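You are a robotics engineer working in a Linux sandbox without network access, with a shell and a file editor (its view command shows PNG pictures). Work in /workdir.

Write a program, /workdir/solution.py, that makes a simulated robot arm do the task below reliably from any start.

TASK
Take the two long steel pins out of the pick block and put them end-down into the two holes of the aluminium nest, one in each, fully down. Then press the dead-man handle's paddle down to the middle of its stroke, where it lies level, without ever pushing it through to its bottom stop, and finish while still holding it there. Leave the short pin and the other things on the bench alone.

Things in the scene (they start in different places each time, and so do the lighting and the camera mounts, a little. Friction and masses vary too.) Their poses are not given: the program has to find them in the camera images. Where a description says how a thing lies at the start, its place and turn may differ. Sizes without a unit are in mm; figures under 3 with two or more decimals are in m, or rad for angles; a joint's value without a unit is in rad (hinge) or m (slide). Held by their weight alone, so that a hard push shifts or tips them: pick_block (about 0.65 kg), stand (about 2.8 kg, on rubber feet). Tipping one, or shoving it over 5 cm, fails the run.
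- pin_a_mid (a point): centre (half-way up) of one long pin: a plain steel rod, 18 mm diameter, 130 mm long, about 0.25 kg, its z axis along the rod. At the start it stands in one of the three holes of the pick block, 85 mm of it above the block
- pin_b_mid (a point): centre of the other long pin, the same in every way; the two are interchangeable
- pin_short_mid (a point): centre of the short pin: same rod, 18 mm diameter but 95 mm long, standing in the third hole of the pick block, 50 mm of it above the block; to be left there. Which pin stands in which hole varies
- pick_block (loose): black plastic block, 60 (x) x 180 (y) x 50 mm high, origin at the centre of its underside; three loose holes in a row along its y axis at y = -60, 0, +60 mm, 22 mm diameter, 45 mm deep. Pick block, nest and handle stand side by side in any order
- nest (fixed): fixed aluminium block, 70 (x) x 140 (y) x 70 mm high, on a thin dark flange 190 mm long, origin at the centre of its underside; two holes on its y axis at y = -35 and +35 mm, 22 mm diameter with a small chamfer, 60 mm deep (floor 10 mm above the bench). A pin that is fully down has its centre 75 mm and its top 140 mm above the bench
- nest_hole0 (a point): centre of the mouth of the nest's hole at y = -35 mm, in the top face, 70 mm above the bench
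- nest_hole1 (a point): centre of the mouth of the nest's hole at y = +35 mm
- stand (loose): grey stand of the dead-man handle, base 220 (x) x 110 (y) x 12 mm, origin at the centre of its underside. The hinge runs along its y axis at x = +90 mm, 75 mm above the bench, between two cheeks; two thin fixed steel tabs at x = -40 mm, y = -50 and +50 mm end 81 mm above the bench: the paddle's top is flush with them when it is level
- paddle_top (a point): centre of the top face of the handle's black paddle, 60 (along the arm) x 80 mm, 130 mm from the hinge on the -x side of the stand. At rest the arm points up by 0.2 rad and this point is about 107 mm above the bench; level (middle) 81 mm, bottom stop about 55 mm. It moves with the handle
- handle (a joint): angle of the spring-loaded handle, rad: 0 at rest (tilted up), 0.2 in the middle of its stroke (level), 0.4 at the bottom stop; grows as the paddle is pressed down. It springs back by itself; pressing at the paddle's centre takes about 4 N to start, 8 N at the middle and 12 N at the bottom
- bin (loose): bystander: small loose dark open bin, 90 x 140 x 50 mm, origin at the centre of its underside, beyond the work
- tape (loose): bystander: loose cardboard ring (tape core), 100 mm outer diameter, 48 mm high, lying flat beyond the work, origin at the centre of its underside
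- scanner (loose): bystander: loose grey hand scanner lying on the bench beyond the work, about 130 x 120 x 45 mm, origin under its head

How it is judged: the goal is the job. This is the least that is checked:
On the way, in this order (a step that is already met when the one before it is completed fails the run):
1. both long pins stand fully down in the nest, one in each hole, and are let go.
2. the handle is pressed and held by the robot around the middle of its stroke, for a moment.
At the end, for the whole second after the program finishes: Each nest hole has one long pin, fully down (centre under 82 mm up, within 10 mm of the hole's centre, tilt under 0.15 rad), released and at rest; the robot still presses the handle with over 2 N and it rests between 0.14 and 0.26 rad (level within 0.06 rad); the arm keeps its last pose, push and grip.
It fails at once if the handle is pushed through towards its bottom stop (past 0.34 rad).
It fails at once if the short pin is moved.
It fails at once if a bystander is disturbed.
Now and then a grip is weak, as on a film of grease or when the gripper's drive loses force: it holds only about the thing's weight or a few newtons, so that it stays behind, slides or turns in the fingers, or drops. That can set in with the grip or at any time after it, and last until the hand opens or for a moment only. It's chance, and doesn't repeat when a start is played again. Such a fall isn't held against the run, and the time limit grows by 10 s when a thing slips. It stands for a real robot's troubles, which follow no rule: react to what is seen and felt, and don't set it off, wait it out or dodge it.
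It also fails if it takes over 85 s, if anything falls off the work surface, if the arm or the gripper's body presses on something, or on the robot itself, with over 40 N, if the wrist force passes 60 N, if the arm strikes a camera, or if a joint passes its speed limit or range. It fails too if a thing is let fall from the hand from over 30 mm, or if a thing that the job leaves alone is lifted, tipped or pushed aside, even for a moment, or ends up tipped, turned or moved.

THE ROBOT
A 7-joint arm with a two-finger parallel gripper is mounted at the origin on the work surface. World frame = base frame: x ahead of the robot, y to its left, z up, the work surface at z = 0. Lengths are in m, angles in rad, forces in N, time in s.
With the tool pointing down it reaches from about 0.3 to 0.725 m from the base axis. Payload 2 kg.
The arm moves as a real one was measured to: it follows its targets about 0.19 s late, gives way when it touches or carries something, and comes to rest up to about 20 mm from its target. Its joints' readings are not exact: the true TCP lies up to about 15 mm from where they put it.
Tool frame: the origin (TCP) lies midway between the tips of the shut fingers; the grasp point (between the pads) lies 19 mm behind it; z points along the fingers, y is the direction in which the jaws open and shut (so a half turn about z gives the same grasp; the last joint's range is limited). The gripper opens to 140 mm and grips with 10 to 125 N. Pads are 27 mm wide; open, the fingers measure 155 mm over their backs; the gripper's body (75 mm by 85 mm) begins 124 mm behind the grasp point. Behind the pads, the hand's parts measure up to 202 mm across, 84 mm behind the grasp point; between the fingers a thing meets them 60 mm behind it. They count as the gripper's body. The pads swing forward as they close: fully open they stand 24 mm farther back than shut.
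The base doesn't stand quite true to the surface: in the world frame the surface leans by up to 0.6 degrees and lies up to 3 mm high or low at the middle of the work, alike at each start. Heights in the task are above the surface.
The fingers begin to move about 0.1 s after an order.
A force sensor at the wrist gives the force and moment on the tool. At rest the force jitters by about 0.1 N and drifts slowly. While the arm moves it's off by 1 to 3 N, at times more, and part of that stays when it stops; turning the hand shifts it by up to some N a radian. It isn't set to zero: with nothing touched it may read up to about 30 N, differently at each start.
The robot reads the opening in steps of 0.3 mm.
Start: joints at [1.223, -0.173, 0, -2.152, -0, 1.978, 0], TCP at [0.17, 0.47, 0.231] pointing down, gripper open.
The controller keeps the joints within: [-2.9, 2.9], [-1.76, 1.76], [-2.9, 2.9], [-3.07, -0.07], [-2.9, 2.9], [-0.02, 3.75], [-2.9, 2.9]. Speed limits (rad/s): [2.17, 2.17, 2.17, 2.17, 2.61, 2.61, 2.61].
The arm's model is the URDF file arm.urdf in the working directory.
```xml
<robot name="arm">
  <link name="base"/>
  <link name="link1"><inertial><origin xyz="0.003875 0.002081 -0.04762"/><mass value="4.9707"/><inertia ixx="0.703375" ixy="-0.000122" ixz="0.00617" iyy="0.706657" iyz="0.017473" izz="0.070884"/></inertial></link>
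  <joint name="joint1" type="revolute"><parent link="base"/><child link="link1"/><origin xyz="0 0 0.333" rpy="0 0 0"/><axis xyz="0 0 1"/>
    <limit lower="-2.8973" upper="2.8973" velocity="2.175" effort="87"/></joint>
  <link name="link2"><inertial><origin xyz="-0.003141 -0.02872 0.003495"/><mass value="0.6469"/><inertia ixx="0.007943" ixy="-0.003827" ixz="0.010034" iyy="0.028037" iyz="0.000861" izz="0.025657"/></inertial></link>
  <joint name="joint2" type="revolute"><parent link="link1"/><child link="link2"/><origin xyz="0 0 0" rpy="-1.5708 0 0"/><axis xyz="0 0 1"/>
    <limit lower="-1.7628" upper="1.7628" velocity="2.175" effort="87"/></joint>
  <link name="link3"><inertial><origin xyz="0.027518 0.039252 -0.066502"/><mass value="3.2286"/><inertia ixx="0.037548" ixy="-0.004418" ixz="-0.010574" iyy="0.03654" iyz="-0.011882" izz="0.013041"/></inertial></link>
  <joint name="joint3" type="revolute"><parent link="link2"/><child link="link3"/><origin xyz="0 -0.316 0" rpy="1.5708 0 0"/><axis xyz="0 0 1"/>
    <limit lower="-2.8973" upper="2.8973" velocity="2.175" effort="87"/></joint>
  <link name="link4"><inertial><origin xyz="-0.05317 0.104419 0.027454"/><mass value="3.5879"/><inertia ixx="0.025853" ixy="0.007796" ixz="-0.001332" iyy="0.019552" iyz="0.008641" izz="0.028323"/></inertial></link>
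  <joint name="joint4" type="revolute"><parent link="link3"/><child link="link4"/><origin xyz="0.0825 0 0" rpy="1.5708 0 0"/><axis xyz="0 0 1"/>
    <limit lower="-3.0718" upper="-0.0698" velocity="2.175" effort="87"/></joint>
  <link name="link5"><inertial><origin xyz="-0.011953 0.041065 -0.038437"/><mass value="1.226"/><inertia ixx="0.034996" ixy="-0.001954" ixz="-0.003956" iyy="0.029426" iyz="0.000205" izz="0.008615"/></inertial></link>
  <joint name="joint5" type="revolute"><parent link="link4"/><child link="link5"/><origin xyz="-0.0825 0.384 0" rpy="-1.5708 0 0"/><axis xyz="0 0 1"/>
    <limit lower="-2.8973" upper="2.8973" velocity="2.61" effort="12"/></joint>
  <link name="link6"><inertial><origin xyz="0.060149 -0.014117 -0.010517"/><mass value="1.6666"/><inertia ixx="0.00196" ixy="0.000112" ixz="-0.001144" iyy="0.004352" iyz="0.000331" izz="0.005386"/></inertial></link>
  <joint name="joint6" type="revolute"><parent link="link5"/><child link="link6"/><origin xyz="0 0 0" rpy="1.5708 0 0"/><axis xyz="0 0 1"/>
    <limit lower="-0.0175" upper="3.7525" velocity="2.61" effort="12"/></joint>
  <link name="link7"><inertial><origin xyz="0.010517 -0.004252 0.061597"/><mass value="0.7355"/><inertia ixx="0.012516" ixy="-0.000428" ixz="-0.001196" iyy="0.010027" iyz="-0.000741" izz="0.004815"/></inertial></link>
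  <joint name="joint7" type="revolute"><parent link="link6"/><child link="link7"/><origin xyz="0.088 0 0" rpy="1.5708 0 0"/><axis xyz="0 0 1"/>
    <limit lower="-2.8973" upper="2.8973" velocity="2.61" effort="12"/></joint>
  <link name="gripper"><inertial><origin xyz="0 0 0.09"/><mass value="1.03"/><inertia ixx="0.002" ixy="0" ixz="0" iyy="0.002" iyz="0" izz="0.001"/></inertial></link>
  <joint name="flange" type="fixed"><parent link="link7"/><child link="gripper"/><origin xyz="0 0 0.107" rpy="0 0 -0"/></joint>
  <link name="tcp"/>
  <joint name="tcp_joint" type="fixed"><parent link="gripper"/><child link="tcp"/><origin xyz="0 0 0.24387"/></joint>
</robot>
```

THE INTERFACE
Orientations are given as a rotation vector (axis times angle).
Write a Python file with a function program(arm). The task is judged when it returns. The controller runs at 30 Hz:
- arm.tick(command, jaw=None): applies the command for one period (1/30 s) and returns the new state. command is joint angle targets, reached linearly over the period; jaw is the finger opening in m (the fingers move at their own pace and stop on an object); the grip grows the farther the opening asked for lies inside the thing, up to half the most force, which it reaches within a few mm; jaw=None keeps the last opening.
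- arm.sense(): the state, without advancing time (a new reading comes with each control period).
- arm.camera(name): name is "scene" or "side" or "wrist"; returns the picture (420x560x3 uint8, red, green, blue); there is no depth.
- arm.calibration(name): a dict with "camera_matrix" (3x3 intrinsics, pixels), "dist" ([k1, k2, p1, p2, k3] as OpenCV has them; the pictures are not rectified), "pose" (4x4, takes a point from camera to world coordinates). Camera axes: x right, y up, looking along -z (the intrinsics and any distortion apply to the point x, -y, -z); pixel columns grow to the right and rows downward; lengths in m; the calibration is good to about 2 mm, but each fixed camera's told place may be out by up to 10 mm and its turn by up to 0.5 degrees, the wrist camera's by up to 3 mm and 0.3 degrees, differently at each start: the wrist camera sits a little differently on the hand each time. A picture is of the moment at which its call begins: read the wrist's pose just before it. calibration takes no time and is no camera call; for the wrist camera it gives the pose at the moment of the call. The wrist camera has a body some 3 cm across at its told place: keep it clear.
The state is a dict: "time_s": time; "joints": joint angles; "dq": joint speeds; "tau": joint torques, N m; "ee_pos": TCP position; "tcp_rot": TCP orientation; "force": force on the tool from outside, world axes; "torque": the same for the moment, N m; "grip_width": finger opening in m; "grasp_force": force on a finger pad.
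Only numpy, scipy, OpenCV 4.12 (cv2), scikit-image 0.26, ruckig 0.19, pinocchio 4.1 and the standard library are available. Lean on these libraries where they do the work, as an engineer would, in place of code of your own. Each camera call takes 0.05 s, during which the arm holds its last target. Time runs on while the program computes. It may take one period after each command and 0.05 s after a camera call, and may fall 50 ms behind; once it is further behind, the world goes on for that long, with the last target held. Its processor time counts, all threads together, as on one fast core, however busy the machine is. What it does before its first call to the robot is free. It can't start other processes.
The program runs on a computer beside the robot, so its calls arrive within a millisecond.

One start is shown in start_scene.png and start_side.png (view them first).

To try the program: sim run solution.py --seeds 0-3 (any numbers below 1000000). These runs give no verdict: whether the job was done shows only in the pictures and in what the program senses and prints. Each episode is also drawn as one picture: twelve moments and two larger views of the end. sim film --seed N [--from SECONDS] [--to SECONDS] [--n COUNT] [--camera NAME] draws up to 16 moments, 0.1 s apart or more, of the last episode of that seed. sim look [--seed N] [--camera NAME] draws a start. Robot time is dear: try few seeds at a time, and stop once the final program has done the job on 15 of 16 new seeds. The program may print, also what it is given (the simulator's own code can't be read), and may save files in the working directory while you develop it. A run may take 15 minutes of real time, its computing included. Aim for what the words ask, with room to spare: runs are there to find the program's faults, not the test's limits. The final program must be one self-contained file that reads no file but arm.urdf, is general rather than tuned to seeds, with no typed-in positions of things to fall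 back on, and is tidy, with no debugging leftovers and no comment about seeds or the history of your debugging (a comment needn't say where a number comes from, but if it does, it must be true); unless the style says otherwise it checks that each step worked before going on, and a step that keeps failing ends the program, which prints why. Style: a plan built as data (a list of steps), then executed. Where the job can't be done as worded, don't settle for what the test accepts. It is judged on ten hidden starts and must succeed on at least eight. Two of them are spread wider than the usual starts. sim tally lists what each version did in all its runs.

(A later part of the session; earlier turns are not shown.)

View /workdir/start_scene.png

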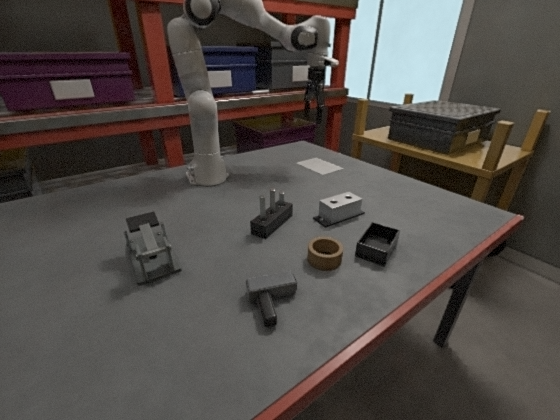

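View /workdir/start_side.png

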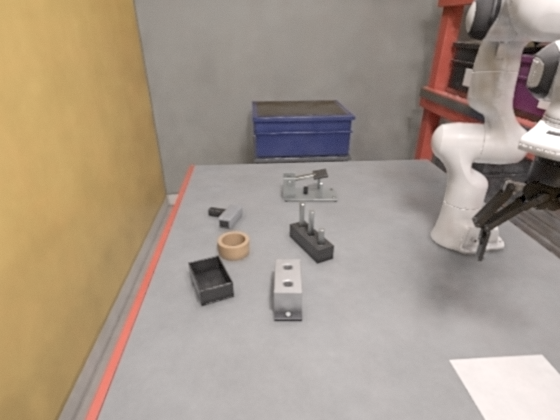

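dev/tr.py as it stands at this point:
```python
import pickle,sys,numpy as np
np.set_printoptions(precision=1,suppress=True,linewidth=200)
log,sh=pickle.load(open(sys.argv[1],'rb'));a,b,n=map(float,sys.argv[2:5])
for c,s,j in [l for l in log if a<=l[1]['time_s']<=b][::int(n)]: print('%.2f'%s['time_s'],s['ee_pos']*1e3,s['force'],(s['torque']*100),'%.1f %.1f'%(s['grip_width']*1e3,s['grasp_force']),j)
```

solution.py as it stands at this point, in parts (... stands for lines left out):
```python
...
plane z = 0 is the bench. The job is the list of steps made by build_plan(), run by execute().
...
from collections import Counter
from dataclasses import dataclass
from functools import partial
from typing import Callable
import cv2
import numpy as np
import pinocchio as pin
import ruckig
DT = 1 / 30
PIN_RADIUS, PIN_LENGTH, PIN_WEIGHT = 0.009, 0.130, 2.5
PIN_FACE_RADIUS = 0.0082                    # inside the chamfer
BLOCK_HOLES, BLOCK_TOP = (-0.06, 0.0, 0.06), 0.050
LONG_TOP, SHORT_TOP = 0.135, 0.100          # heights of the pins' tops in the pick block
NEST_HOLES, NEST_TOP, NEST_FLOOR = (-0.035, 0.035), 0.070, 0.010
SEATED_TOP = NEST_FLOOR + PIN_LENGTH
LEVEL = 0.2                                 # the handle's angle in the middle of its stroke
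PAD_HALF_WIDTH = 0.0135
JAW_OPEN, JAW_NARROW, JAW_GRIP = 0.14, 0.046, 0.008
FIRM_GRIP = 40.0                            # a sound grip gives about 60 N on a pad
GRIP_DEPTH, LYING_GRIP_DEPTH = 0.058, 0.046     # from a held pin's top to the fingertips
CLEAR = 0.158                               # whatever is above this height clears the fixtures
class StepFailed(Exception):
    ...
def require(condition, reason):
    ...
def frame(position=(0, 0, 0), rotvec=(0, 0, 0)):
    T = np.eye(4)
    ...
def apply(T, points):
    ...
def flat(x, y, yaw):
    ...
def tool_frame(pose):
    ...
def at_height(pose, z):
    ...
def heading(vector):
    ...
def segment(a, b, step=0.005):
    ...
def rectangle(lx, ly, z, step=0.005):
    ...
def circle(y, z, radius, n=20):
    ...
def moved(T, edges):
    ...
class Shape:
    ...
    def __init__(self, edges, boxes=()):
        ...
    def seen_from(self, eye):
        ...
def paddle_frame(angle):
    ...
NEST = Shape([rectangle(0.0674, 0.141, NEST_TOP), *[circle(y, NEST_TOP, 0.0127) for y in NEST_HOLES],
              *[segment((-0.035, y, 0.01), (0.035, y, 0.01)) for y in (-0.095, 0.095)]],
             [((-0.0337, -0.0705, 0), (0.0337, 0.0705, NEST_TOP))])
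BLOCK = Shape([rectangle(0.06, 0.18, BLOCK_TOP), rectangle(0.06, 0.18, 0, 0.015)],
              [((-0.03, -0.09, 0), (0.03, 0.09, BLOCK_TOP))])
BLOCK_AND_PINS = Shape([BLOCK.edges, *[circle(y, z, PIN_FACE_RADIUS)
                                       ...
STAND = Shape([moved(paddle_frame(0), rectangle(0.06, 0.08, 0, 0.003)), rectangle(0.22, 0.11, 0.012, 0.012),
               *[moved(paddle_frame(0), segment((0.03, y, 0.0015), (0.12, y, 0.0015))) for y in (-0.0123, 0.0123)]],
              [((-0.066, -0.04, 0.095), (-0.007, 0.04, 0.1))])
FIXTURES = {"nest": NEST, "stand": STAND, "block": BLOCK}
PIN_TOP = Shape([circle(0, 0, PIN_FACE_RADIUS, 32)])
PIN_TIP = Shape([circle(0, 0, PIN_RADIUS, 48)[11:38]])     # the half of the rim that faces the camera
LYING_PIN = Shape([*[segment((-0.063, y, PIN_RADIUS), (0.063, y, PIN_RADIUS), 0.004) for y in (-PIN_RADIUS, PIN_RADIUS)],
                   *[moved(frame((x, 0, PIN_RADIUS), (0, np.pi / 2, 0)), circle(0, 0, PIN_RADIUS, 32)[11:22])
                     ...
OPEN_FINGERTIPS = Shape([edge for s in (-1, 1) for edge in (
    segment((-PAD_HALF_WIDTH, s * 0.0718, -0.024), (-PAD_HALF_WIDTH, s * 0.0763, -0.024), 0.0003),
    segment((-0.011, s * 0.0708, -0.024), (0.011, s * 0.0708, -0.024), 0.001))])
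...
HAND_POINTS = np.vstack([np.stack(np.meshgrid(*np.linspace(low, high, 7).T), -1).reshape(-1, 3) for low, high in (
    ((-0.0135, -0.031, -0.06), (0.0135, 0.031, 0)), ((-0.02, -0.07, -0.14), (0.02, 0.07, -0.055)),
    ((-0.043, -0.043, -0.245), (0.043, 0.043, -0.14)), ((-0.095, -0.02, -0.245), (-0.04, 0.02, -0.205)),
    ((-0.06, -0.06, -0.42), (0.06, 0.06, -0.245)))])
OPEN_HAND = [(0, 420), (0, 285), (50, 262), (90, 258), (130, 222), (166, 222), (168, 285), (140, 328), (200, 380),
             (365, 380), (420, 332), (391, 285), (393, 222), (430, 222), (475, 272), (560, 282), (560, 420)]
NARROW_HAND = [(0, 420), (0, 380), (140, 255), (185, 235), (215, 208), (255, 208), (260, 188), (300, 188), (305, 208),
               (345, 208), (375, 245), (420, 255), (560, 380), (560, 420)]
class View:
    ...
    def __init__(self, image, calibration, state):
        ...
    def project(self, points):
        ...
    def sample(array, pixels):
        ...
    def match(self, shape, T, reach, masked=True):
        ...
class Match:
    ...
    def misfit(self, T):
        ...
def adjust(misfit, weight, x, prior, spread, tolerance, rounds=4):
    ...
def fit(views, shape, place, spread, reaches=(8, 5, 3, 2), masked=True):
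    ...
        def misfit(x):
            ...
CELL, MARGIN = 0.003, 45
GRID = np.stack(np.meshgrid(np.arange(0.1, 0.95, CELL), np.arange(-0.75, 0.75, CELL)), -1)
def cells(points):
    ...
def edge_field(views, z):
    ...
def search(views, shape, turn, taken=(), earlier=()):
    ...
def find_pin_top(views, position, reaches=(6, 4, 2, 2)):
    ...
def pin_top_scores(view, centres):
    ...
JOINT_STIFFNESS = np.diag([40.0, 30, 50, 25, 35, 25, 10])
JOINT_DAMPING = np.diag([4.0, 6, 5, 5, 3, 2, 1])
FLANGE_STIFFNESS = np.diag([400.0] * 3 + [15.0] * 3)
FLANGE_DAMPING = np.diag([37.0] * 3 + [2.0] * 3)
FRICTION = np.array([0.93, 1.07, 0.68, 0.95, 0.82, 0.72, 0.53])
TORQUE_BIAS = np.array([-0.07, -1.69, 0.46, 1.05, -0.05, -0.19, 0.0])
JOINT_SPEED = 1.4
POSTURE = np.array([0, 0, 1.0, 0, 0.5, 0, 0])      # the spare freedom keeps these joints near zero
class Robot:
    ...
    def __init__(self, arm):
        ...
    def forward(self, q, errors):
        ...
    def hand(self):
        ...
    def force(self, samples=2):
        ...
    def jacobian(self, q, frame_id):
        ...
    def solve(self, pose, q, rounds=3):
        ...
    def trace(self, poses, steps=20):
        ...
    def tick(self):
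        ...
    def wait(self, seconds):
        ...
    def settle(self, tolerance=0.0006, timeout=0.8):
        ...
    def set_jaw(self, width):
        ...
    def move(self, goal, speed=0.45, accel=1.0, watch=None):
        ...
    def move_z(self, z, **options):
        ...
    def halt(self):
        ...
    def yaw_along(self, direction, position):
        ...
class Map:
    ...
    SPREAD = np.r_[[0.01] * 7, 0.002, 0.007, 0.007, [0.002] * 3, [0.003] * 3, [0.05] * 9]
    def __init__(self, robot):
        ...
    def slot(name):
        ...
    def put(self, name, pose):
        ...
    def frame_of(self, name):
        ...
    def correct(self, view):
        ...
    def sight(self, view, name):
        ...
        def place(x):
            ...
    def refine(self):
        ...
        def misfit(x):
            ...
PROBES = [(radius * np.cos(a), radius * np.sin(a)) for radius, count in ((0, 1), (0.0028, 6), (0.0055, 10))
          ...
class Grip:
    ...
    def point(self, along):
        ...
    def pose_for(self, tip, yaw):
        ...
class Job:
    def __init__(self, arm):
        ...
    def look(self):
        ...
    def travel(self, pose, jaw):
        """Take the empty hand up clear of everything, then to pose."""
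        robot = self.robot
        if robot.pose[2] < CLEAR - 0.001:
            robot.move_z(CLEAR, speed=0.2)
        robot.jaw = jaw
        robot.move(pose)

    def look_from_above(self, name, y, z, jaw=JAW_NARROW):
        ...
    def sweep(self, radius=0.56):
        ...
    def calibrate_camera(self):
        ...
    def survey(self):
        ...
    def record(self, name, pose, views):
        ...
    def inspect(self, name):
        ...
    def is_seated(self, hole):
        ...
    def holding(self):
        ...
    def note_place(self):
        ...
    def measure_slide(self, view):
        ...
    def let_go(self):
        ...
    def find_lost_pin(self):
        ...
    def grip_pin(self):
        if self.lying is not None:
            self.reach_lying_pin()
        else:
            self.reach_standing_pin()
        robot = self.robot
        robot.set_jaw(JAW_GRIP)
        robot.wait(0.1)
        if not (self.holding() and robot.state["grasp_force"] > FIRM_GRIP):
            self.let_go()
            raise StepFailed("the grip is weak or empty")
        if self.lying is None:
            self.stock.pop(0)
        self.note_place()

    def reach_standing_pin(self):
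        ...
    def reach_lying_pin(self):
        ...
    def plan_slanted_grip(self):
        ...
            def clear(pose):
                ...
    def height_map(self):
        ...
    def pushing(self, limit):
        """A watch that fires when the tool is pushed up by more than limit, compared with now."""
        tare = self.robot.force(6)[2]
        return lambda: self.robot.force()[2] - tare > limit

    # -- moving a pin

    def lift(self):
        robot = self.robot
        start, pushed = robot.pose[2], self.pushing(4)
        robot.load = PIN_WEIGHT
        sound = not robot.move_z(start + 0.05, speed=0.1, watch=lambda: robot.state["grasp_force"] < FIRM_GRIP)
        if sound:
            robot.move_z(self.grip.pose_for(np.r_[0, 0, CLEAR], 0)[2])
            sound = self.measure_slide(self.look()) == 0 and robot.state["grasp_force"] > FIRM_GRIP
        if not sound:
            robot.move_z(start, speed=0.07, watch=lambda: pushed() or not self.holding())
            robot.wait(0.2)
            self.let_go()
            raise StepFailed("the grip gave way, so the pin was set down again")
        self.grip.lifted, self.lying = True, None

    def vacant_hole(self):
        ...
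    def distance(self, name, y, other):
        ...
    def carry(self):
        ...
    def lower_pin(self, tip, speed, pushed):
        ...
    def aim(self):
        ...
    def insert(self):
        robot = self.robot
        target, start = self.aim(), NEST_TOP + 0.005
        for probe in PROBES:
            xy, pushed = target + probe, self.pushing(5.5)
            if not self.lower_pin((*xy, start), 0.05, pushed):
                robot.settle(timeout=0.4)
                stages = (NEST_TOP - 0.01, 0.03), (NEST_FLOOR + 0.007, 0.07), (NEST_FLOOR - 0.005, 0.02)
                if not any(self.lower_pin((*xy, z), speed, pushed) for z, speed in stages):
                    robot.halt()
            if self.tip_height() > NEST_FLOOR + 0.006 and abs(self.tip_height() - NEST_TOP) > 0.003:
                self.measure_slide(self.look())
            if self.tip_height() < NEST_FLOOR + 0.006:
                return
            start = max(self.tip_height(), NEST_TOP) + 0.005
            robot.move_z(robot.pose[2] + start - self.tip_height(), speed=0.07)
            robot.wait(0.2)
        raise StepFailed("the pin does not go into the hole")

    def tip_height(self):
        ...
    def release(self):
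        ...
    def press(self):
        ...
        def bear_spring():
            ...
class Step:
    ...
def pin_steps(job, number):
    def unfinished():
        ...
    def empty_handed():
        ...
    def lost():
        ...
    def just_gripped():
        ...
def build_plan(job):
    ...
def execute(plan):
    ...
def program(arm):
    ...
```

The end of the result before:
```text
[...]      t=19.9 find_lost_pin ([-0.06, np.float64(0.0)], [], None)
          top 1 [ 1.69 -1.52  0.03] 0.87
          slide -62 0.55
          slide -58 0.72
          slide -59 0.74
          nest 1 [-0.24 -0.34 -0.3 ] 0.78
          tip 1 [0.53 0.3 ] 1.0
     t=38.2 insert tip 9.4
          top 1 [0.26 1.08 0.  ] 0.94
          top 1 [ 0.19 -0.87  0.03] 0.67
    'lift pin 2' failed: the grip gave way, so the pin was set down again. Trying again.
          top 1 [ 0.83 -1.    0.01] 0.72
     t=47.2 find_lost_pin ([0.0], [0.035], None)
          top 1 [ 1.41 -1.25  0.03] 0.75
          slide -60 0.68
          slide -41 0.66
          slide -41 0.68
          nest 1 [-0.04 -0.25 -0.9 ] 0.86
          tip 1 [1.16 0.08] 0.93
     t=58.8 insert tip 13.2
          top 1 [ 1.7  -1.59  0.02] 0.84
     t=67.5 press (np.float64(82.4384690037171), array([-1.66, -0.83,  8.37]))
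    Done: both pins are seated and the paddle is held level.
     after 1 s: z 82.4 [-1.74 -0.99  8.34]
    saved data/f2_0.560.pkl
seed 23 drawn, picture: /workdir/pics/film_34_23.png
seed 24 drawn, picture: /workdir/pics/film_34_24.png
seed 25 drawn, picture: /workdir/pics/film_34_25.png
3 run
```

```bash
cd /workdir; echo 24; python dev/tr.py data/f2_1.544.pkl 40 45 4;  echo 25; python dev/tr.py data/f2_0.560.pkl 14.5 17.5 3;python dev/tr.py data/f2_0.560.pkl 42 45 3; python - <<'E'
import cv2,numpy as np,pickle
def L(f,t):
    im=min(pickle.load(open(f'data/{f}.pkl','rb'))[1],key=lambda x:abs(x[1]['time_s']-t))[3][...,::-1]
    return cv2.resize(im[40:330,210:350],None,fx=2,fy=2,interpolation=cv2.INTER_CUBIC)
I=[L('f2_1.544',38.5),L('f2_1.544',50),L('f2_10.296',20.5),L('f2_10.296',44),L('f2_0.560',24),L('f2_0.560',41.5)]
cv2.imwrite('a.png',np.hstack(I))
E
```

View /workdir/a.png

```text
24
40.00 [620.9 -30.  166.4] [-1.6 -1.8  0.3] [-15.9   9.4  -1.6] 15.4 62.3 0.008
40.13 [621.  -30.  166.4] [-1.4 -1.7  0.5] [-15.7   8.9  -2.3] 15.4 62.3 0.008
40.27 [621.2 -30.  165.3] [-1.5 -2.1  1.1] [-16.6  11.9  -1.5] 15.4 62.3 0.008
40.40 [622.4 -30.  161.1] [-1.6 -1.9  0.5] [-16.2   8.6  -2.8] 15.4 62.3 0.008
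40.53 [622.4 -29.9 156.3] [-1.5 -1.5  0.3] [-15.4   9.7  -2.1] 15.4 62.3 0.008
40.67 [622.  -29.8 152.3] [-1.8 -1.9 -0. ] [-14.1  10.1  -2.6] 15.4 62.3 0.008
40.80 [621.9 -29.8 151. ] [-1.3 -1.8  0.6] [-14.    2.9  -2. ] 15.4 62.3 0.008
40.93 [621.8 -29.8 150.9] [-1.3 -1.6  1.2] [-14.8  10.4  -2.4] 15.4 62.3 0.008
41.07 [621.7 -29.7 145.6] [-1.5 -1.6  0.9] [-15.2  11.1  -1.5] 15.4 62.3 0.008
41.20 [621.9 -29.6 134.9] [-1.8 -2.   0.4] [-15.4  10.8  -1.4] 15.4 62.3 0.008
41.33 [622.  -29.5 124.4] [-1.3 -1.6  0.6] [-17.1  11.1  -1.7] 15.4 62.3 0.008
41.47 [622.4 -29.3 115.4] [-1.1 -1.5  0.7] [-14.4   9.1  -2.9] 15.4 62.3 0.008
41.60 [622.7 -29.3 109.2] [-1.3 -1.8 -0.4] [-15.3   9.7  -2.4] 15.4 62.3 0.008
41.73 [622.8 -29.3 108.6] [-1.7 -1.7  0.1] [-15.2  12.5  -2.5] 15.4 62.3 0.008
41.87 [622.5 -29.3 108.2] [-2.3 -1.5  6.3] [-4.4 37.5 -2.3] 15.4 63.1 0.008
42.00 [623.1 -29.3 108.2] [-2.2 -1.6  3.9] [-13.   36.5  -1.9] 15.4 62.7 0.008
42.13 [623.6 -29.3 108.1] [-2.5 -1.6  6.8] [-11.4  56.1  -2.5] 15.4 63.0 0.008
42.27 [623.9 -29.3 108.2] [-2.5 -1.7  4.1] [-18.1  52.6  -2.3] 15.4 62.9 0.008
42.40 [623.7 -29.3 108.2] [-1.4 -1.8  2. ] [-19.5   3.7  -1.7] 15.4 62.5 0.008
42.53 [623.6 -29.3 108.2] [-1.3 -1.8  2. ] [-20.3  -0.5  -2.1] 15.4 62.5 0.008
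42.67 [623.6 -29.3 108.3] [-1.1 -1.8  2.3] [-18.2  -1.5  -2.2] 15.4 62.5 0.008
42.80 [623.5 -29.3 108.2] [-1.2 -1.7  2.1] [-16.   -2.1  -2.4] 15.4 62.5 0.008
42.93 [623.3 -29.3 108.2] [-1.1 -1.6  2.3] [-16.4  -3.5  -2.3] 15.4 62.5 0.008
43.07 [623.3 -29.2 108.2] [-1.2 -1.6  2.4] [-15.   -4.   -2.9] 15.4 62.5 0.008
43.25 [623.2 -29.3 108.2] [-1.  -1.6  2.5] [-15.7  -5.6  -2.5] 15.4 62.6 0.008
43.38 [622.3 -29.2 108.7] [-1.5 -1.8 -0.9] [-15.5   8.7  -1.3] 15.4 62.5 0.008
43.52 [621.  -29.3 114.9] [-1.5 -1.5 -0. ] [-15.2  11.2  -2.2] 15.4 62.5 0.008
43.65 [621.5 -29.4 125.1] [-1.7 -1.6  0.3] [-15.1   6.8  -2.1] 15.4 62.5 0.008
43.78 [621.8 -29.5 135.6] [-1.1 -1.7  0.2] [-13.9   7.7  -2. ] 15.4 62.5 0.008
43.92 [621.5 -29.5 145.4] [-1.3 -1.4 -0.1] [-15.1   8.8  -2.4] 15.4 62.5 0.008
44.05 [621.2 -29.7 154.6] [-1.5 -1.2  0.1] [-16.    9.9  -2.3] 15.4 62.5 0.008
44.18 [621.1 -29.7 163.3] [-1.4 -1.9  0.9] [-14.5   9.4  -1.2] 15.4 62.5 0.008
44.32 [621.2 -29.7 166.2] [-1.9 -1.6 -0.3] [-14.   23.8  -2. ] 15.4 62.5 0.008
44.45 [621.1 -29.7 166.1] [-1.5 -1.6  0.2] [-14.8  11.5  -2.1] 15.4 62.5 0.008
44.58 [621.1 -29.7 166.1] [-1.4 -1.6  0.5] [-14.8   6.8  -1.1] 15.4 62.5 0.008
44.72 [622.  -29.7 166.4] [-1.5 -1.6  0.3] [-16.1  10.9  -2.2] 15.4 62.5 0.008
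44.85 [623.5 -29.5 167.2] [-1.3 -1.3  0.4] [-12.1   4.9  -2.6] 15.4 62.5 0.008
44.98 [623.4 -29.5 167.1] [-1.7 -1.6  0.3] [-17.3  11.6  -3.8] 15.4 62.5 0.008
25
14.50 [ 606.1 -286.6   86.6] [ 0.9 -5.8 -0. ] [29.3  7.9  6.8] 46.1 0.0 0.046
14.60 [ 606.3 -286.7   86.1] [ 0.9 -5.7  1. ] [28.   5.4  7.4] 46.1 0.0 0.046
14.70 [ 606.2 -286.7   86. ] [ 0.7 -5.8  0.8] [29.3  6.4  7.8] 46.1 0.0 0.046
14.80 [ 606.1 -286.6   85.7] [ 0.8 -5.8  0.4] [28.7  8.3  7.3] 46.1 0.0 0.046
14.90 [ 606.  -286.6   85.4] [ 0.9 -5.7  0.7] [29.8  7.3  7.7] 46.1 0.0 0.046
15.00 [ 605.9 -286.5   85.1] [ 0.9 -5.7  0.6] [29.4  8.5  6.5] 46.1 0.0 0.046
15.10 [ 606.  -286.5   85.2] [ 1.  -5.8  0.4] [29.   6.8  7.5] 46.1 0.0 0.046
15.20 [ 605.9 -286.6   85.1] [ 0.9 -5.7  0.7] [29.   7.3  7.4] 46.1 0.0 0.046
15.30 [ 606.  -286.6   85.2] [ 0.8 -5.8  0.7] [27.5  7.9  6.6] 46.1 0.0 0.046
15.40 [ 605.9 -286.7   85.1] [ 0.9 -5.9  0.6] [28.1  8.1  6.8] 46.1 0.0 0.046
15.50 [ 605.9 -286.7   85.1] [ 0.9 -5.7  0.5] [28.7  8.1  8.3] 46.1 0.0 0.008
15.60 [ 605.9 -286.7   85.1] [ 0.8 -5.8  0.4] [28.7  8.3  7.5] 23.7 0.0 0.008
15.70 [ 606.  -286.9   85.3] [ 0.9 -5.9  2. ] [35.7 24.1  7. ] 16.4 61.2 0.008
15.80 [ 606.1 -286.8   85.3] [ 0.7 -5.5  2. ] [37.7 16.9  6.4] 16.4 60.9 0.008
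15.90 [ 606.1 -286.9   85.4] [ 0.8 -5.8 -0.7] [33.  12.7  7.1] 16.4 60.9 0.008
16.00 [ 607.  -287.4   87. ] [ 0.7 -6.  -3. ] [30.6  5.9  6.4] 16.4 60.8 0.008
16.10 [ 607.3 -287.7   94.3] [ 0.8 -5.8 -2.2] [30.6 12.1  7.2] 16.4 60.8 0.008
16.20 [ 607.  -287.7  105.2] [ 0.9 -5.6 -1.6] [33.   9.7  7.3] 16.4 60.8 0.008
16.30 [ 606.7 -287.7  116.3] [ 0.5 -5.6 -1.3] [31.9  5.4  6.3] 16.4 61.1 0.008
16.40 [ 606.4 -287.7  127. ] [ 0.3 -5.6 -0.3] [30.   8.5  8.3] 17.4 12.3 0.008
16.50 [ 606.6 -287.7  130.8] [ 1.2 -5.9  1.1] [25.2  7.9  7. ] 16.1 62.8 0.008
16.60 [ 605.3 -287.1  121.5] [ 1.2 -5.6 -0.3] [29.8  9.1  6.9] 16.1 62.8 0.008
16.70 [ 603.9 -286.4  106.4] [ 1.2 -5.4 -1.7] [ 21.2 -26.6   6.9] 16.1 62.7 0.008
16.80 [ 604.3 -286.5   95.2] [ 0.6 -5.5 -2.2] [30.3  8.1  7.4] 16.1 62.8 0.008
16.90 [ 605.9 -287.1   91.6] [ 1.3 -6.1 -0.5] [16.3  1.7  8.8] 16.1 62.8 0.008
17.00 [ 606.8 -287.6   91.5] [ 0.4 -5.3  1.2] [38.3 26.7  6.1] 16.1 63.0 0.008
17.10 [ 607.2 -287.8   91.5] [ 0.7 -5.5  1.8] [39.9 31.8  6.1] 16.1 63.1 0.008
17.20 [ 607.1 -287.8   91.4] [ 0.  -5.3  5.1] [44.4 47.9  6.1] 16.1 63.2 0.008
17.30 [ 607.1 -287.8   91.4] [ 0.1 -5.4  5.3] [45.9 47.8  7.1] 16.1 63.3 0.008
17.40 [ 607.  -287.8   91.3] [ 0.1 -5.4  7.4] [44.2 44.6  7. ] 16.1 63.4 0.046
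17.50 [ 605.4 -287.    87.1] [ 0.5 -5.4  0.9] [29.7  7.8  7.1] 38.4 0.0 0.046
42.05 [ 583.2 -343.2  168.2] [ 0.9 -5.7  0.2] [28.5  8.7  7.1] 46.1 0.0 0.046
42.15 [ 583.2 -343.2  168.2] [ 1.  -5.6  0.4] [29.2  7.8  6.2] 46.1 0.0 0.046
42.25 [ 583.4 -343.3  167.5] [ 1.1 -5.7  1.2] [29.3  8.5  7.2] 46.1 0.0 0.046
42.35 [ 583.9 -343.5  162.5] [ 1.3 -5.8  1.8] [29.1  9.5  6.9] 46.1 0.0 0.046
42.45 [ 584.2 -343.7  151.9] [ 1.  -6.   1.4] [29.9  9.4  8.4] 46.1 0.0 0.046
42.55 [ 584.3 -343.9  138.5] [ 1.3 -6.1  0.2] [29.2  8.6  6.5] 46.1 0.0 0.046
42.65 [ 584.6 -344.3  126. ] [ 1.3 -6.   0.1] [28.3 11.1  7. ] 46.1 0.0 0.046
42.75 [ 585.  -344.2  114.8] [ 0.5 -5.8  0.5] [29.4  8.6  6.8] 46.1 0.0 0.046
42.85 [ 585.2 -344.2  104. ] [ 1.7 -6.   0.6] [29.4  8.5  8.1] 46.1 0.0 0.046
42.95 [ 585.2 -344.4   94.1] [ 0.8 -6.  -0.2] [30.2  8.5  6.3] 46.1 0.0 0.046
43.05 [ 585.3 -344.6   87.7] [ 0.8 -6.1 -0.5] [28.1  9.   6.9] 46.1 0.0 0.046
43.15 [ 585.4 -344.6   85.9] [ 1.2 -5.8  0.2] [28.1  8.9  7.5] 46.1 0.0 0.046
43.25 [ 585.4 -344.6   85.9] [ 1.1 -5.8  0.3] [29.   9.4  6.8] 46.1 0.0 0.046
43.35 [ 585.4 -344.6   85.8] [ 1.2 -5.7  0.4] [29.   8.4  7.4] 46.1 0.0 0.046
43.45 [ 585.3 -344.6   85.8] [ 1.2 -5.7  0.3] [29.   8.9  7.4] 46.1 0.0 0.046
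43.55 [ 585.3 -344.6   85.7] [ 1.1 -5.7  0.5] [29.1  8.6  6.7] 46.1 0.0 0.046
43.65 [ 585.3 -344.5   85.7] [ 1.2 -5.6  0.3] [29.1  8.3  6.3] 46.1 0.0 0.046
43.75 [ 585.3 -344.6   85.7] [ 1.2 -5.7  0.4] [30.5  8.2  6.8] 46.1 0.0 0.008
43.85 [ 585.3 -344.6   85.7] [ 1.2 -5.8  0.3] [29.   7.9  7.5] 23.7 0.0 0.008
43.95 [ 585.4 -344.6   85.9] [ 0.5 -5.4  0.4] [36.6 17.   5.8] 16.4 61.0 0.008
44.05 [ 585.4 -344.7   85.9] [ 0.9 -5.7  2.1] [33.5 26.   7.5] 16.4 61.8 0.008
44.15 [ 585.4 -344.6   86. ] [ 1.1 -5.8 -0.2] [27.6 11.5  6.5] 16.4 61.6 0.008
44.25 [ 585.5 -344.8   86.8] [ 1.1 -5.7 -3.7] [30.6  9.3  6. ] 16.8 38.6 0.008
44.35 [ 585.9 -345.    90.6] [ 2.  -6.6  0.3] [ 12.6 -19.2   7.6] 16.8 35.0 0.008
44.45 [ 586.  -345.    90.7] [ 0.5 -5.5  2.6] [43.5 32.8  6.3] 16.8 35.5 0.008
44.55 [ 586.  -345.    90.6] [ 0.2 -5.3  3.8] [45.1 39.6  6.9] 16.8 35.6 0.008
44.65 [ 586.  -345.    90.4] [ 0.2 -5.4  3.9] [41.5 37.   7.6] 16.8 35.8 0.046
44.75 [ 585.6 -344.8   89.6] [ 1.4 -6.   1.1] [26.2  5.3  6.6] 22.7 0.0 0.046
44.85 [ 584.  -343.9   84.5] [ 0.4 -5.4  0.2] [32.2 13.1  6.5] 45.0 0.0 0.046
44.95 [ 582.7 -343.1   80. ] [ 1.  -6.1 -0.4] [29.9  9.3  6.2] 46.1 0.0 0.046
```

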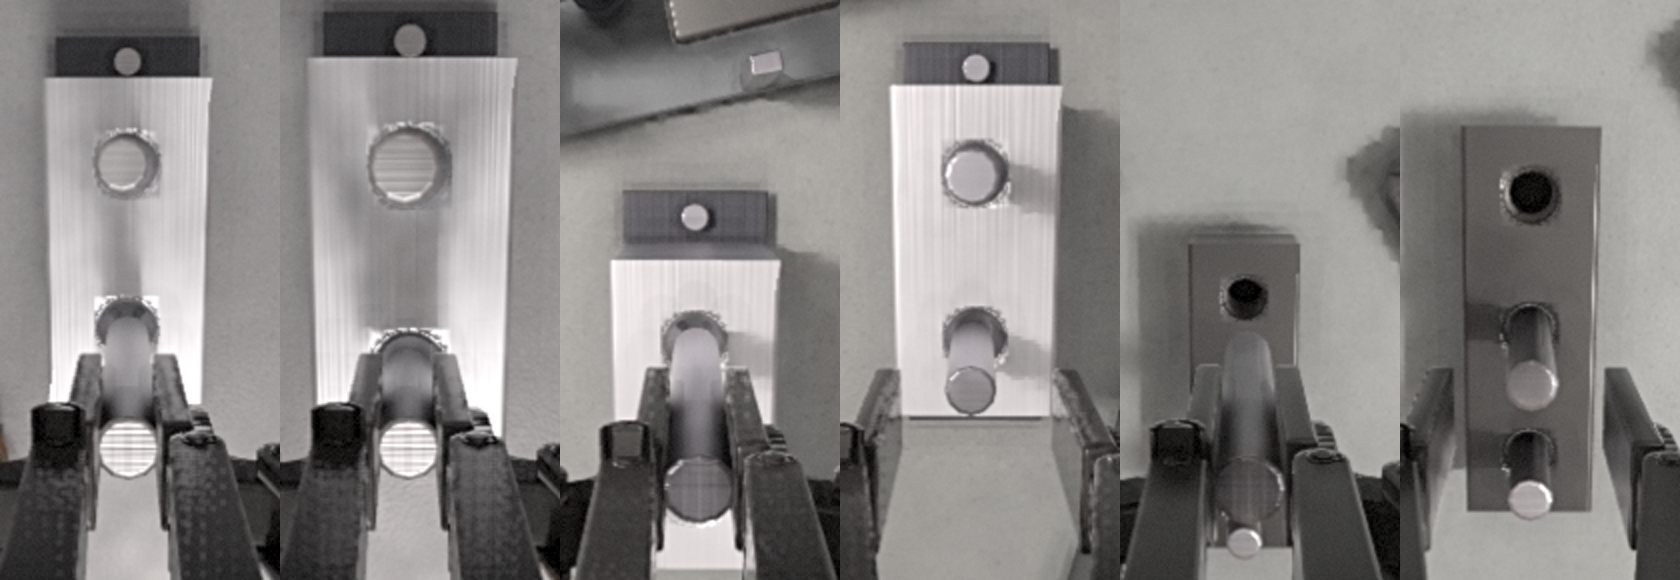

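```bash
cd /workdir; python - <<'E'
s=open('solution.py').read()
def rep(a,b):
    global s
    assert s.count(a)==1,(s.count(a),a);s=s.replace(a,b)
rep('''            if self.tip_height() > NEST_FLOOR + 0.006 and abs(self.tip_height() - NEST_TOP) > 0.003:
                self.measure_slide(self.look())
            if self.tip_height() < NEST_FLOOR + 0.006:
''','''            if self.tip_height() > down and abs(self.tip_height() - NEST_TOP) > 0.003:
                self.measure_slide(self.look())
            if self.tip_height() < down:
''')
rep('''        robot = self.robot
        target, start = self.aim(), NEST_TOP + 0.005
''','''        """Lower the pin until it is felt on the hole's floor, probing around if it lands on the rim."""
        robot = self.robot
        target, start = self.aim(), NEST_TOP + 0.005
        down = NEST_FLOOR + 0.016               # a slide in the fingers is known only to several mm
''')
rep('''        if not sound:
''','''        if not sound:
            robot.settle(timeout=0.2)
''')
rep('''    def lift(self):
''','''    def lift(self):
        """Raise the pin clear of everything; if the grip gives way meanwhile, put it back."""
''')
open('solution.py','w').write(s)
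E
sed -n '/^class Job/,$p' solution.py; awk 'length>125' solution.py; wc -l solution.py
```

```text
class Job:
    def __init__(self, arm):
        self.arm = arm
        self.robot = Robot(arm)
        self.map = Map(self.robot)
        self.overview = []              # the views of the bench as it was at the start
        self.stock = []                 # holes of the pick block that hold a long pin
        self.filled = []                # holes of the nest that hold one
        self.lying = None               # (x, y, yaw) of a pin that has fallen on the bench
        self.grip = None
        self.last_held_at = None        # set while a pin is in none of those places

    # -- looking

    def look(self):
        self.robot.settle()
        calibration = self.arm.calibration("wrist")
        return self.map.correct(View(self.arm.camera("wrist"), calibration, self.robot.state))

    def travel(self, pose, jaw):
        """Take the empty hand up clear of everything, then to pose."""
        robot = self.robot
        if robot.pose[2] < CLEAR - 0.001:
            robot.move_z(CLEAR, speed=0.2)
        robot.jaw = jaw
        robot.move(pose)

    def look_from_above(self, name, y, z, jaw=JAW_NARROW):
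        """Look from just above a point on a fixture's row of holes, with the jaws across the row."""
        T = self.map.frame_of(name)
        point = apply(T, (0, y, z))
        self.travel((*point[:2], z + 0.025, self.robot.yaw_along(T[:, 1], point), 0), jaw)
        return self.look(), point

    def sweep(self, radius=0.56):
        """Views of the whole work area, starting from its nearer end."""
        views = []
        for bearing in np.array([0.6, 0.2, -0.2, -0.6]) * (1 if self.robot.pose[1] > 0 else -1):
            self.travel((radius * np.cos(bearing), radius * np.sin(bearing), 0.38, bearing, 0.04), JAW_OPEN)
            views.append(self.look())
        return views

    def calibrate_camera(self):
        require(self.map.sight(self.look(), "fingers"), "the fingertips do not show in the wrist picture")

    def survey(self):
        views = self.overview = self.overview + (self.sweep(0.62) if self.overview else self.sweep())
        taken = []
        for name, turn in (("nest", np.pi), ("stand", 2 * np.pi)):
            pose, score = search([self.map.correct(view) for view in views], FIXTURES[name], turn, taken)
            require(score > 0.28, f"the {name} was not found")
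            self.record(name, pose, views)
            taken.append(pose)
        for view in views:
            self.map.correct(view)
        for _ in range(3):
            pose, _ = search(views, BLOCK_AND_PINS, np.pi, taken)
            pose = pose + fit(views, BLOCK, lambda x: flat(*(pose + x)), (0.005, 0.005, 0.05), (5, 3, 2))[0]
            long, short = (np.array([find_pin_top(views, apply(flat(*pose), (0, y, z)), (3, 2))[1] for y in BLOCK_HOLES])
                           for z in (LONG_TOP, SHORT_TOP))
            if np.maximum(long, short).mean() > 0.55 and (long > short).sum() == 2:
                self.record("block", pose, views)
                self.stock = sorted(np.array(BLOCK_HOLES)[long > short], key=partial(self.distance, "block", other="nest"))
                return
            taken.append(pose)
        raise StepFailed("no block with two long pins and a short one was found")

    def record(self, name, pose, views):
        self.map.put(name, pose)
        require(any([self.map.sight(view, name) for view in views]), f"the {name} does not show clearly")
        self.map.refine()

    def inspect(self, name):
        """Take a close look at a fixture."""
        self.robot.load = 0.0
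        view, _ = self.look_from_above(name, 0, CLEAR, JAW_OPEN)
        require(self.map.sight(view, name), f"the {name} is not where it was seen")
        self.map.refine()

    def is_seated(self, hole):
        view, top = self.look_from_above("nest", hole, SEATED_TOP)
        found, quality = find_pin_top([view], top)
        return quality > 0.5 and np.linalg.norm(found - top) < 0.004

    # -- keeping track of a pin

    def holding(self):
        return self.grip is not None and JAW_GRIP + 0.0015 < self.robot.state["grip_width"] < 0.022

    def note_place(self):
        if self.holding():
            self.last_held_at = self.robot.hand()[:2, 3]

    def measure_slide(self, view):
        """Update the grip from where the pin's top shows between the fingers. Returns how far it slid."""
        require(self.holding(), "the pin has left the fingers")
        if self.grip.angle:
            return 0.0

        depths = np.arange(-0.08, 0.0, 0.001)
        scores = pin_top_scores(view, self.grip.top * (1, 1, 0) + np.outer(depths, (0, 0, 1)))
        slide = depths[scores.argmax()] - self.grip.top[2]
        if abs(slide) < 0.006 or scores.max() < 0.5:
            return 0.0
        self.grip.top = self.grip.point(slide)
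        return slide

    def let_go(self):
        self.robot.load, self.grip = 0.0, None
        self.robot.set_jaw(JAW_NARROW)

    def find_lost_pin(self):
        """Look in the hole under the place where the pin was last held, then all over the bench."""
        self.let_go()
        holes = [("nest", y, SEATED_TOP, self.filled) for y in NEST_HOLES if y not in self.filled]
        holes += [("block", y, LONG_TOP, self.stock) for y in BLOCK_HOLES if y not in self.stock]
        for name, y, z, register in holes:
            if np.linalg.norm(apply(self.map.frame_of(name), (0, y, z))[:2] - self.last_held_at) < 0.025:
                view, top = self.look_from_above(name, y, z)
                if find_pin_top([view], top)[1] > 0.55:
                    register.insert(0, y)
                    self.last_held_at = None
                    return
        views = self.sweep()
        block = self.map.x[Map.slot("block")]
        self.map.put("block", block + fit(views, BLOCK, lambda x: flat(*(block + x)), (0.005, 0.005, 0.05))[0])
        for name, y, z, register in holes:
            if find_pin_top(views, apply(self.map.frame_of(name), (0, y, z)), (3, 2))[1] > 0.7:
                register.insert(0, y)
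                break
        else:
            pose, score = search(views, LYING_PIN, np.pi, earlier=[self.map.correct(view) for view in self.overview])
            require(score > 0.2, "the lost pin is nowhere to be seen")
            self.lying = pose
        self.last_held_at = None

    # -- gripping

    def grip_pin(self):
        if self.lying is not None:
            self.reach_lying_pin()
        else:
            self.reach_standing_pin()
        robot = self.robot
        robot.set_jaw(JAW_GRIP)
        robot.wait(0.1)
        if not (self.holding() and robot.state["grasp_force"] > FIRM_GRIP):
            self.let_go()
            raise StepFailed("the grip is weak or empty")
        if self.lying is None:
            self.stock.pop(0)
        self.note_place()

    def reach_standing_pin(self):
        robot = self.robot
        view, top = self.look_from_above("block", self.stock[0], LONG_TOP)
        top, quality = find_pin_top([view], top)
        if quality < 0.5:
            self.stock.pop(0)
            self.last_held_at = top[:2]
            raise StepFailed("the pin does not show in its hole")
        blocked = robot.move((*top[:2], LONG_TOP - GRIP_DEPTH, *robot.pose[3:]), 0.12, 0.5, watch=self.pushing(8))
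        require(not blocked, "the fingers met something on the way down")
        robot.settle()
        self.grip = Grip(apply(np.linalg.inv(robot.hand()), top) * (1, 0, 1))

    def reach_lying_pin(self):
        """Straddle the fallen pin with the hand aslant, so that leaning the other way stands it up."""
        robot = self.robot
        bearing = heading(self.lying)
        reach = np.clip(np.hypot(*self.lying[:2]) + 0.04, 0.36, 0.7)
        self.travel((reach * np.cos(bearing), reach * np.sin(bearing), 0.17, bearing, 0), JAW_OPEN)
        view = self.look()
        shift, quality = fit([view], LYING_PIN, lambda x: flat(*(self.lying + x)), (0.01, 0.01, 0.1), (12, 8, 5, 3, 2))
        if quality < 0.45:
            self.lying, self.last_held_at = None, self.lying[:2]
            raise StepFailed("the fallen pin is not where it was seen")
        self.lying = self.lying + shift
        top, pose, angle, nest_yaw = self.plan_slanted_grip()
        self.travel(at_height(pose, CLEAR + 0.02), JAW_NARROW)
        robot.settle()
        require(not robot.move_z(pose[2] + 0.022, speed=0.12, accel=0.5, watch=self.pushing(8)),
                "the hand met something on the way down")
        robot.settle()
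        touched = robot.move_z(pose[2] - 0.012, speed=0.025, watch=self.pushing(4))
        require(touched and abs(robot.pose[2] - pose[2]) < 0.007, "the fingers did not touch down beside the pin")
        top[2] += robot.pose[2] - pose[2] + 0.001
        robot.move_z(robot.pose[2] + 0.0025, speed=0.05)
        robot.settle()
        self.grip = Grip(apply(np.linalg.inv(robot.hand()), top) * (1, 0, 1), angle, nest_yaw)

    def plan_slanted_grip(self):
        """Choose an end of the fallen pin, a slant and a yaw at the nest that are all clear and in reach."""
        mouth = apply(self.map.frame_of("nest"), (0, self.vacant_hole(), NEST_TOP))
        here, there = heading(self.lying), heading(mouth)
        heights = self.height_map()
        for margin in (0.015, 0.003):
            grown = cv2.dilate(heights, np.ones((2 * round(margin / CELL) + 1,) * 2))

            def clear(pose):
                points = apply(tool_frame(pose), HAND_POINTS)
                return (points[:, 2] > grown[tuple(cells(points).T[::-1])] + 0.005).all()

            for angle in np.radians([-45, 45, -60, 60, -30, 30, -75, 75]):
                pitch = np.sign(angle) * np.pi / 2 - angle
                for along in (self.lying[2], self.lying[2] + np.pi):
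                    direction = np.array([np.cos(along), np.sin(along), 0])
                    top = np.r_[self.lying[:2], PIN_RADIUS] - PIN_LENGTH / 2 * direction
                    yaw = here + (heading(np.sign(angle) * direction) - here + np.pi) % (2 * np.pi) - np.pi
                    pose = np.r_[(top + LYING_GRIP_DEPTH * direction)[:2], PAD_HALF_WIDTH * abs(np.sin(pitch)), yaw, pitch]
                    above = at_height(pose, CLEAR + 0.02)
                    if not clear(pose) or self.robot.trace([above, pose], 10) is None:
                        continue
                    grip = Grip(apply(np.linalg.inv(tool_frame(pose)), top), angle)
                    for turn in sorted(np.linspace(-2.5, 2.5, 11), key=lambda t: abs(t - yaw + here)):
                        seated = grip.pose_for(mouth - (0, 0, NEST_TOP - NEST_FLOOR), there + turn)
                        raised = grip.pose_for(np.r_[mouth[:2], CLEAR], there + turn)
                        route = [above, at_height(pose, raised[2]), raised, seated]
                        if clear(seated) and self.robot.trace(route, 10) is not None:
                            return top, pose, angle, there + turn
        raise StepFailed("the fallen pin lies where the hand cannot take it")

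    def height_map(self):
        """How high things stand over each grid cell. Unknown things count as tall as the tallest bystander."""
        heights = np.full(GRID.shape[:2], -1, np.float32)
        boxes = [("nest", 0, 0, 0.07, 0.19, 0.015), ("stand", 0, 0, 0.22, 0.11, 0.02),
                 ("block", 0, 0, 0.06, 0.18, BLOCK_TOP), ("nest", 0, 0, 0.07, 0.14, NEST_TOP),
                 ("stand", -0.04, 0, 0.016, 0.112, 0.082), ("stand", 0.09, 0, 0.05, 0.1, 0.1),
                 ("stand", 0.04, 0, 0.1, 0.03, 0.105), ("stand", -0.036, 0, 0.064, 0.08, 0.115)]
        boxes += [("block", 0, y, 0.022, 0.022, LONG_TOP) for y in BLOCK_HOLES]
        boxes += [("nest", 0, y, 0.022, 0.022, SEATED_TOP) for y in self.filled]
        for name, x, y, lx, ly, height in boxes:
            outline = apply(self.map.frame_of(name) @ flat(x, y, 0), rectangle(lx, ly, 0, 0.002)[:, :3])
            cv2.fillPoly(heights, [cells(outline)], height)
        known = cv2.dilate((heights > 0).astype(np.uint8), np.ones((25, 25))) > 0
        heights[(np.hypot(*edge_field(self.overview, 0.045)) > 0.45) & ~known] = 0.05
        return heights

    def pushing(self, limit):
        """A watch that fires when the tool is pushed up by more than limit, compared with now."""
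        tare = self.robot.force(6)[2]
        return lambda: self.robot.force()[2] - tare > limit

    # -- moving a pin

    def lift(self):
        """Raise the pin clear of everything; if the grip gives way meanwhile, put it back."""
        robot = self.robot
        start, pushed = robot.pose[2], self.pushing(4)
        robot.load = PIN_WEIGHT
        sound = not robot.move_z(start + 0.05, speed=0.1, watch=lambda: robot.state["grasp_force"] < FIRM_GRIP)
        if sound:
            robot.move_z(self.grip.pose_for(np.r_[0, 0, CLEAR], 0)[2])
            sound = self.measure_slide(self.look()) == 0 and robot.state["grasp_force"] > FIRM_GRIP
        if not sound:
            robot.settle(timeout=0.2)
            robot.move_z(start, speed=0.07, watch=lambda: pushed() or not self.holding())
            robot.wait(0.2)
            self.let_go()
            raise StepFailed("the grip gave way, so the pin was set down again")
        self.grip.lifted, self.lying = True, None

    def vacant_hole(self):
        """The hole farther from the pick block comes first, so that no pin is carried over a seated one."""
        return max((y for y in NEST_HOLES if y not in self.filled), key=partial(self.distance, "nest", other="block"))

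    def distance(self, name, y, other):
        """From a hole of one fixture to another fixture."""
        return np.linalg.norm(apply(self.map.frame_of(name), (0, y, 0)) - self.map.frame_of(other)[:3, 3])

    def carry(self):
        robot, grip = self.robot, self.grip
        nest = self.map.frame_of("nest")
        above = apply(nest, (0, self.vacant_hole(), CLEAR))
        pose = grip.pose_for(above, robot.yaw_along(nest[:, 1], above) if grip.nest_yaw is None else grip.nest_yaw)
        if pose[2] > robot.pose[2] + 0.003:
            robot.move_z(pose[2], speed=0.1, watch=self.note_place)
        robot.move(pose, watch=self.note_place)
        self.measure_slide(self.look())

    def lower_pin(self, tip, speed, pushed):
        """Move the pin's lower end to tip. Returns True if it met something on the way."""
        goal = self.grip.pose_for(np.array(tip), self.robot.pose[3])
        stopped = self.robot.move(goal, speed, 0.6, watch=lambda: pushed() or not self.holding())
        require(self.holding(), "the pin has left the fingers")
        return stopped

    def aim(self):
        """Bring the pin just over its hole and see both in one picture. Returns the (x, y) to steer to."""
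        nest, mouth = self.map.frame_of("nest"), np.array([0, self.vacant_hole(), NEST_TOP])
        require(not self.lower_pin(apply(nest, mouth + (0, 0, 0.012)), 0.15, self.pushing(6)),
                "the pin met something above the nest")
        view = self.look()
        self.measure_slide(view)
        shift, quality = fit([view], NEST, lambda x: nest @ flat(*x), (0.002, 0.002, 0.005), (5, 3, 2))
        target = apply(nest @ flat(*shift) if quality > 0.65 else nest, mouth)
        if not self.grip.angle:
            tip = self.grip.point(PIN_LENGTH)
            shift, quality = fit([view], PIN_TIP, lambda x: view.hand @ frame(tip + (*x, 0)),
                                 (0.002, 0.001), (4, 3, 2), masked=False)
            if quality > 0.7:
                target -= view.hand[:3, :2] @ shift
        return target[:2]

    def insert(self):
        """Lower the pin until it is felt on the hole's floor, probing around if it lands on the rim."""
        robot = self.robot
        target, start = self.aim(), NEST_TOP + 0.005
        down = NEST_FLOOR + 0.016               # a slide in the fingers is known only to several mm
        for probe in PROBES:
            xy, pushed = target + probe, self.pushing(5.5)
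            if not self.lower_pin((*xy, start), 0.05, pushed):
                robot.settle(timeout=0.4)
                stages = (NEST_TOP - 0.01, 0.03), (NEST_FLOOR + 0.007, 0.07), (NEST_FLOOR - 0.005, 0.02)
                if not any(self.lower_pin((*xy, z), speed, pushed) for z, speed in stages):
                    robot.halt()
            if self.tip_height() > down and abs(self.tip_height() - NEST_TOP) > 0.003:
                self.measure_slide(self.look())
            if self.tip_height() < down:
                return
            start = max(self.tip_height(), NEST_TOP) + 0.005
            robot.move_z(robot.pose[2] + start - self.tip_height(), speed=0.07)
            robot.wait(0.2)
        raise StepFailed("the pin does not go into the hole")

    def tip_height(self):
        return apply(self.robot.hand(), self.grip.point(PIN_LENGTH))[2]

    def release(self):
        self.robot.wait(0.1)
        self.let_go()
        hole = self.vacant_hole()
        require(self.is_seated(hole), "the pin is not seen fully down in its hole")
        self.filled.append(hole)
        self.last_held_at = None

    # -- the handle

    def press(self):
        """Feel for the paddle, then follow its arc down to level."""
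        robot = self.robot
        stand = self.map.frame_of("stand")
        raised, level = (apply(stand @ paddle_frame(angle), (-0.002, 0, 0)) for angle in (0, LEVEL))
        raised[2] += 0.0015                     # the edge of a fingertip meets the slope first
        robot.jaw = 0.0
        turn = robot.pose[3:].copy()
        robot.move((*raised[:2], raised[2] + 0.012, *turn), speed=0.2)
        robot.set_jaw(0.0)
        robot.settle()
        tare = robot.force(6)[2]
        touched = robot.move_z(raised[2] - 0.012, speed=0.02, watch=self.pushing(2.5))
        start = robot.pose[2]
        require(touched and abs(start - raised[2]) < 0.006, "the paddle was not felt where it was seen")
        level[2] += (start - raised[2]) / 2     # touch and sight count alike

        def bear_spring():
            robot.load = -np.interp(robot.pose[2], (level[2], start - 0.002, start), (8, 4, 2))
            return robot.force()[2] - tare > 11

        require(not robot.move((*level, *turn), speed=0.025, watch=bear_spring), "the paddle resists too much")
        robot.wait(1.0)
        push, off = robot.force(6)[2] - tare, robot.hand()[2, 3] - level[2]
        require(5 < push < 11 and abs(off) < 0.003, f"the paddle is not held level ({push:.1f} N, {off * 1e3:.0f} mm off)")


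# ---------------------------------------------------------------- the plan

@dataclass
class Step:
    """action() raises StepFailed if its check fails; the plan then resumes at retry_from, or at this step."""
    name: str
    action: Callable
    needed: Callable = lambda: True
    retry_from: str = None
    attempts: int = 3


def pin_steps(job, number):
    def unfinished():
        return len(job.filled) < number

    def empty_handed():
        return unfinished() and not job.holding()

    def lost():
        return empty_handed() and job.last_held_at is not None and job.lying is None

    def just_gripped():
        return unfinished() and not job.grip.lifted

    find = f"find lost pin {number}"
    return [Step(find, job.find_lost_pin, lost, attempts=2),
            Step(f"grip pin {number}", job.grip_pin, empty_handed, find, attempts=5),
            Step(f"lift pin {number}", job.lift, just_gripped, find, attempts=4),
            Step(f"carry pin {number}", job.carry, unfinished, find),
            Step(f"insert pin {number}", job.insert, unfinished, find),
            Step(f"release pin {number}", job.release, unfinished, find)]


def build_plan(job):
    return [Step("calibrate the camera", job.calibrate_camera),
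            Step("survey the bench", job.survey, attempts=2),
            Step("inspect the nest", partial(job.inspect, "nest"), retry_from="survey the bench", attempts=2),
            Step("inspect the block", partial(job.inspect, "block"), retry_from="survey the bench", attempts=2),
            *pin_steps(job, 1),
            *pin_steps(job, 2),
            Step("inspect the handle", partial(job.inspect, "stand")),
            Step("press the paddle", job.press, retry_from="inspect the handle")]


def execute(plan):
    names = [step.name for step in plan]
    failures = Counter()
    index = 0
    while index < len(plan):
        step = plan[index]
        try:
            if step.needed():
                step.action()
            index += 1
        except StepFailed as reason:
            failures[step.name] += 1
            if failures[step.name] >= step.attempts:
                print(f"Giving up: '{step.name}' failed {step.attempts} times, lastly because {reason}.")
                return
            print(f"'{step.name}' failed: {reason}. Trying again.")
            index = names.index(step.retry_from or step.name)
    print("Done: both pins are seated and the paddle is held level.")


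def program(arm):
    execute(build_plan(Job(arm)))
979 solution.py
```

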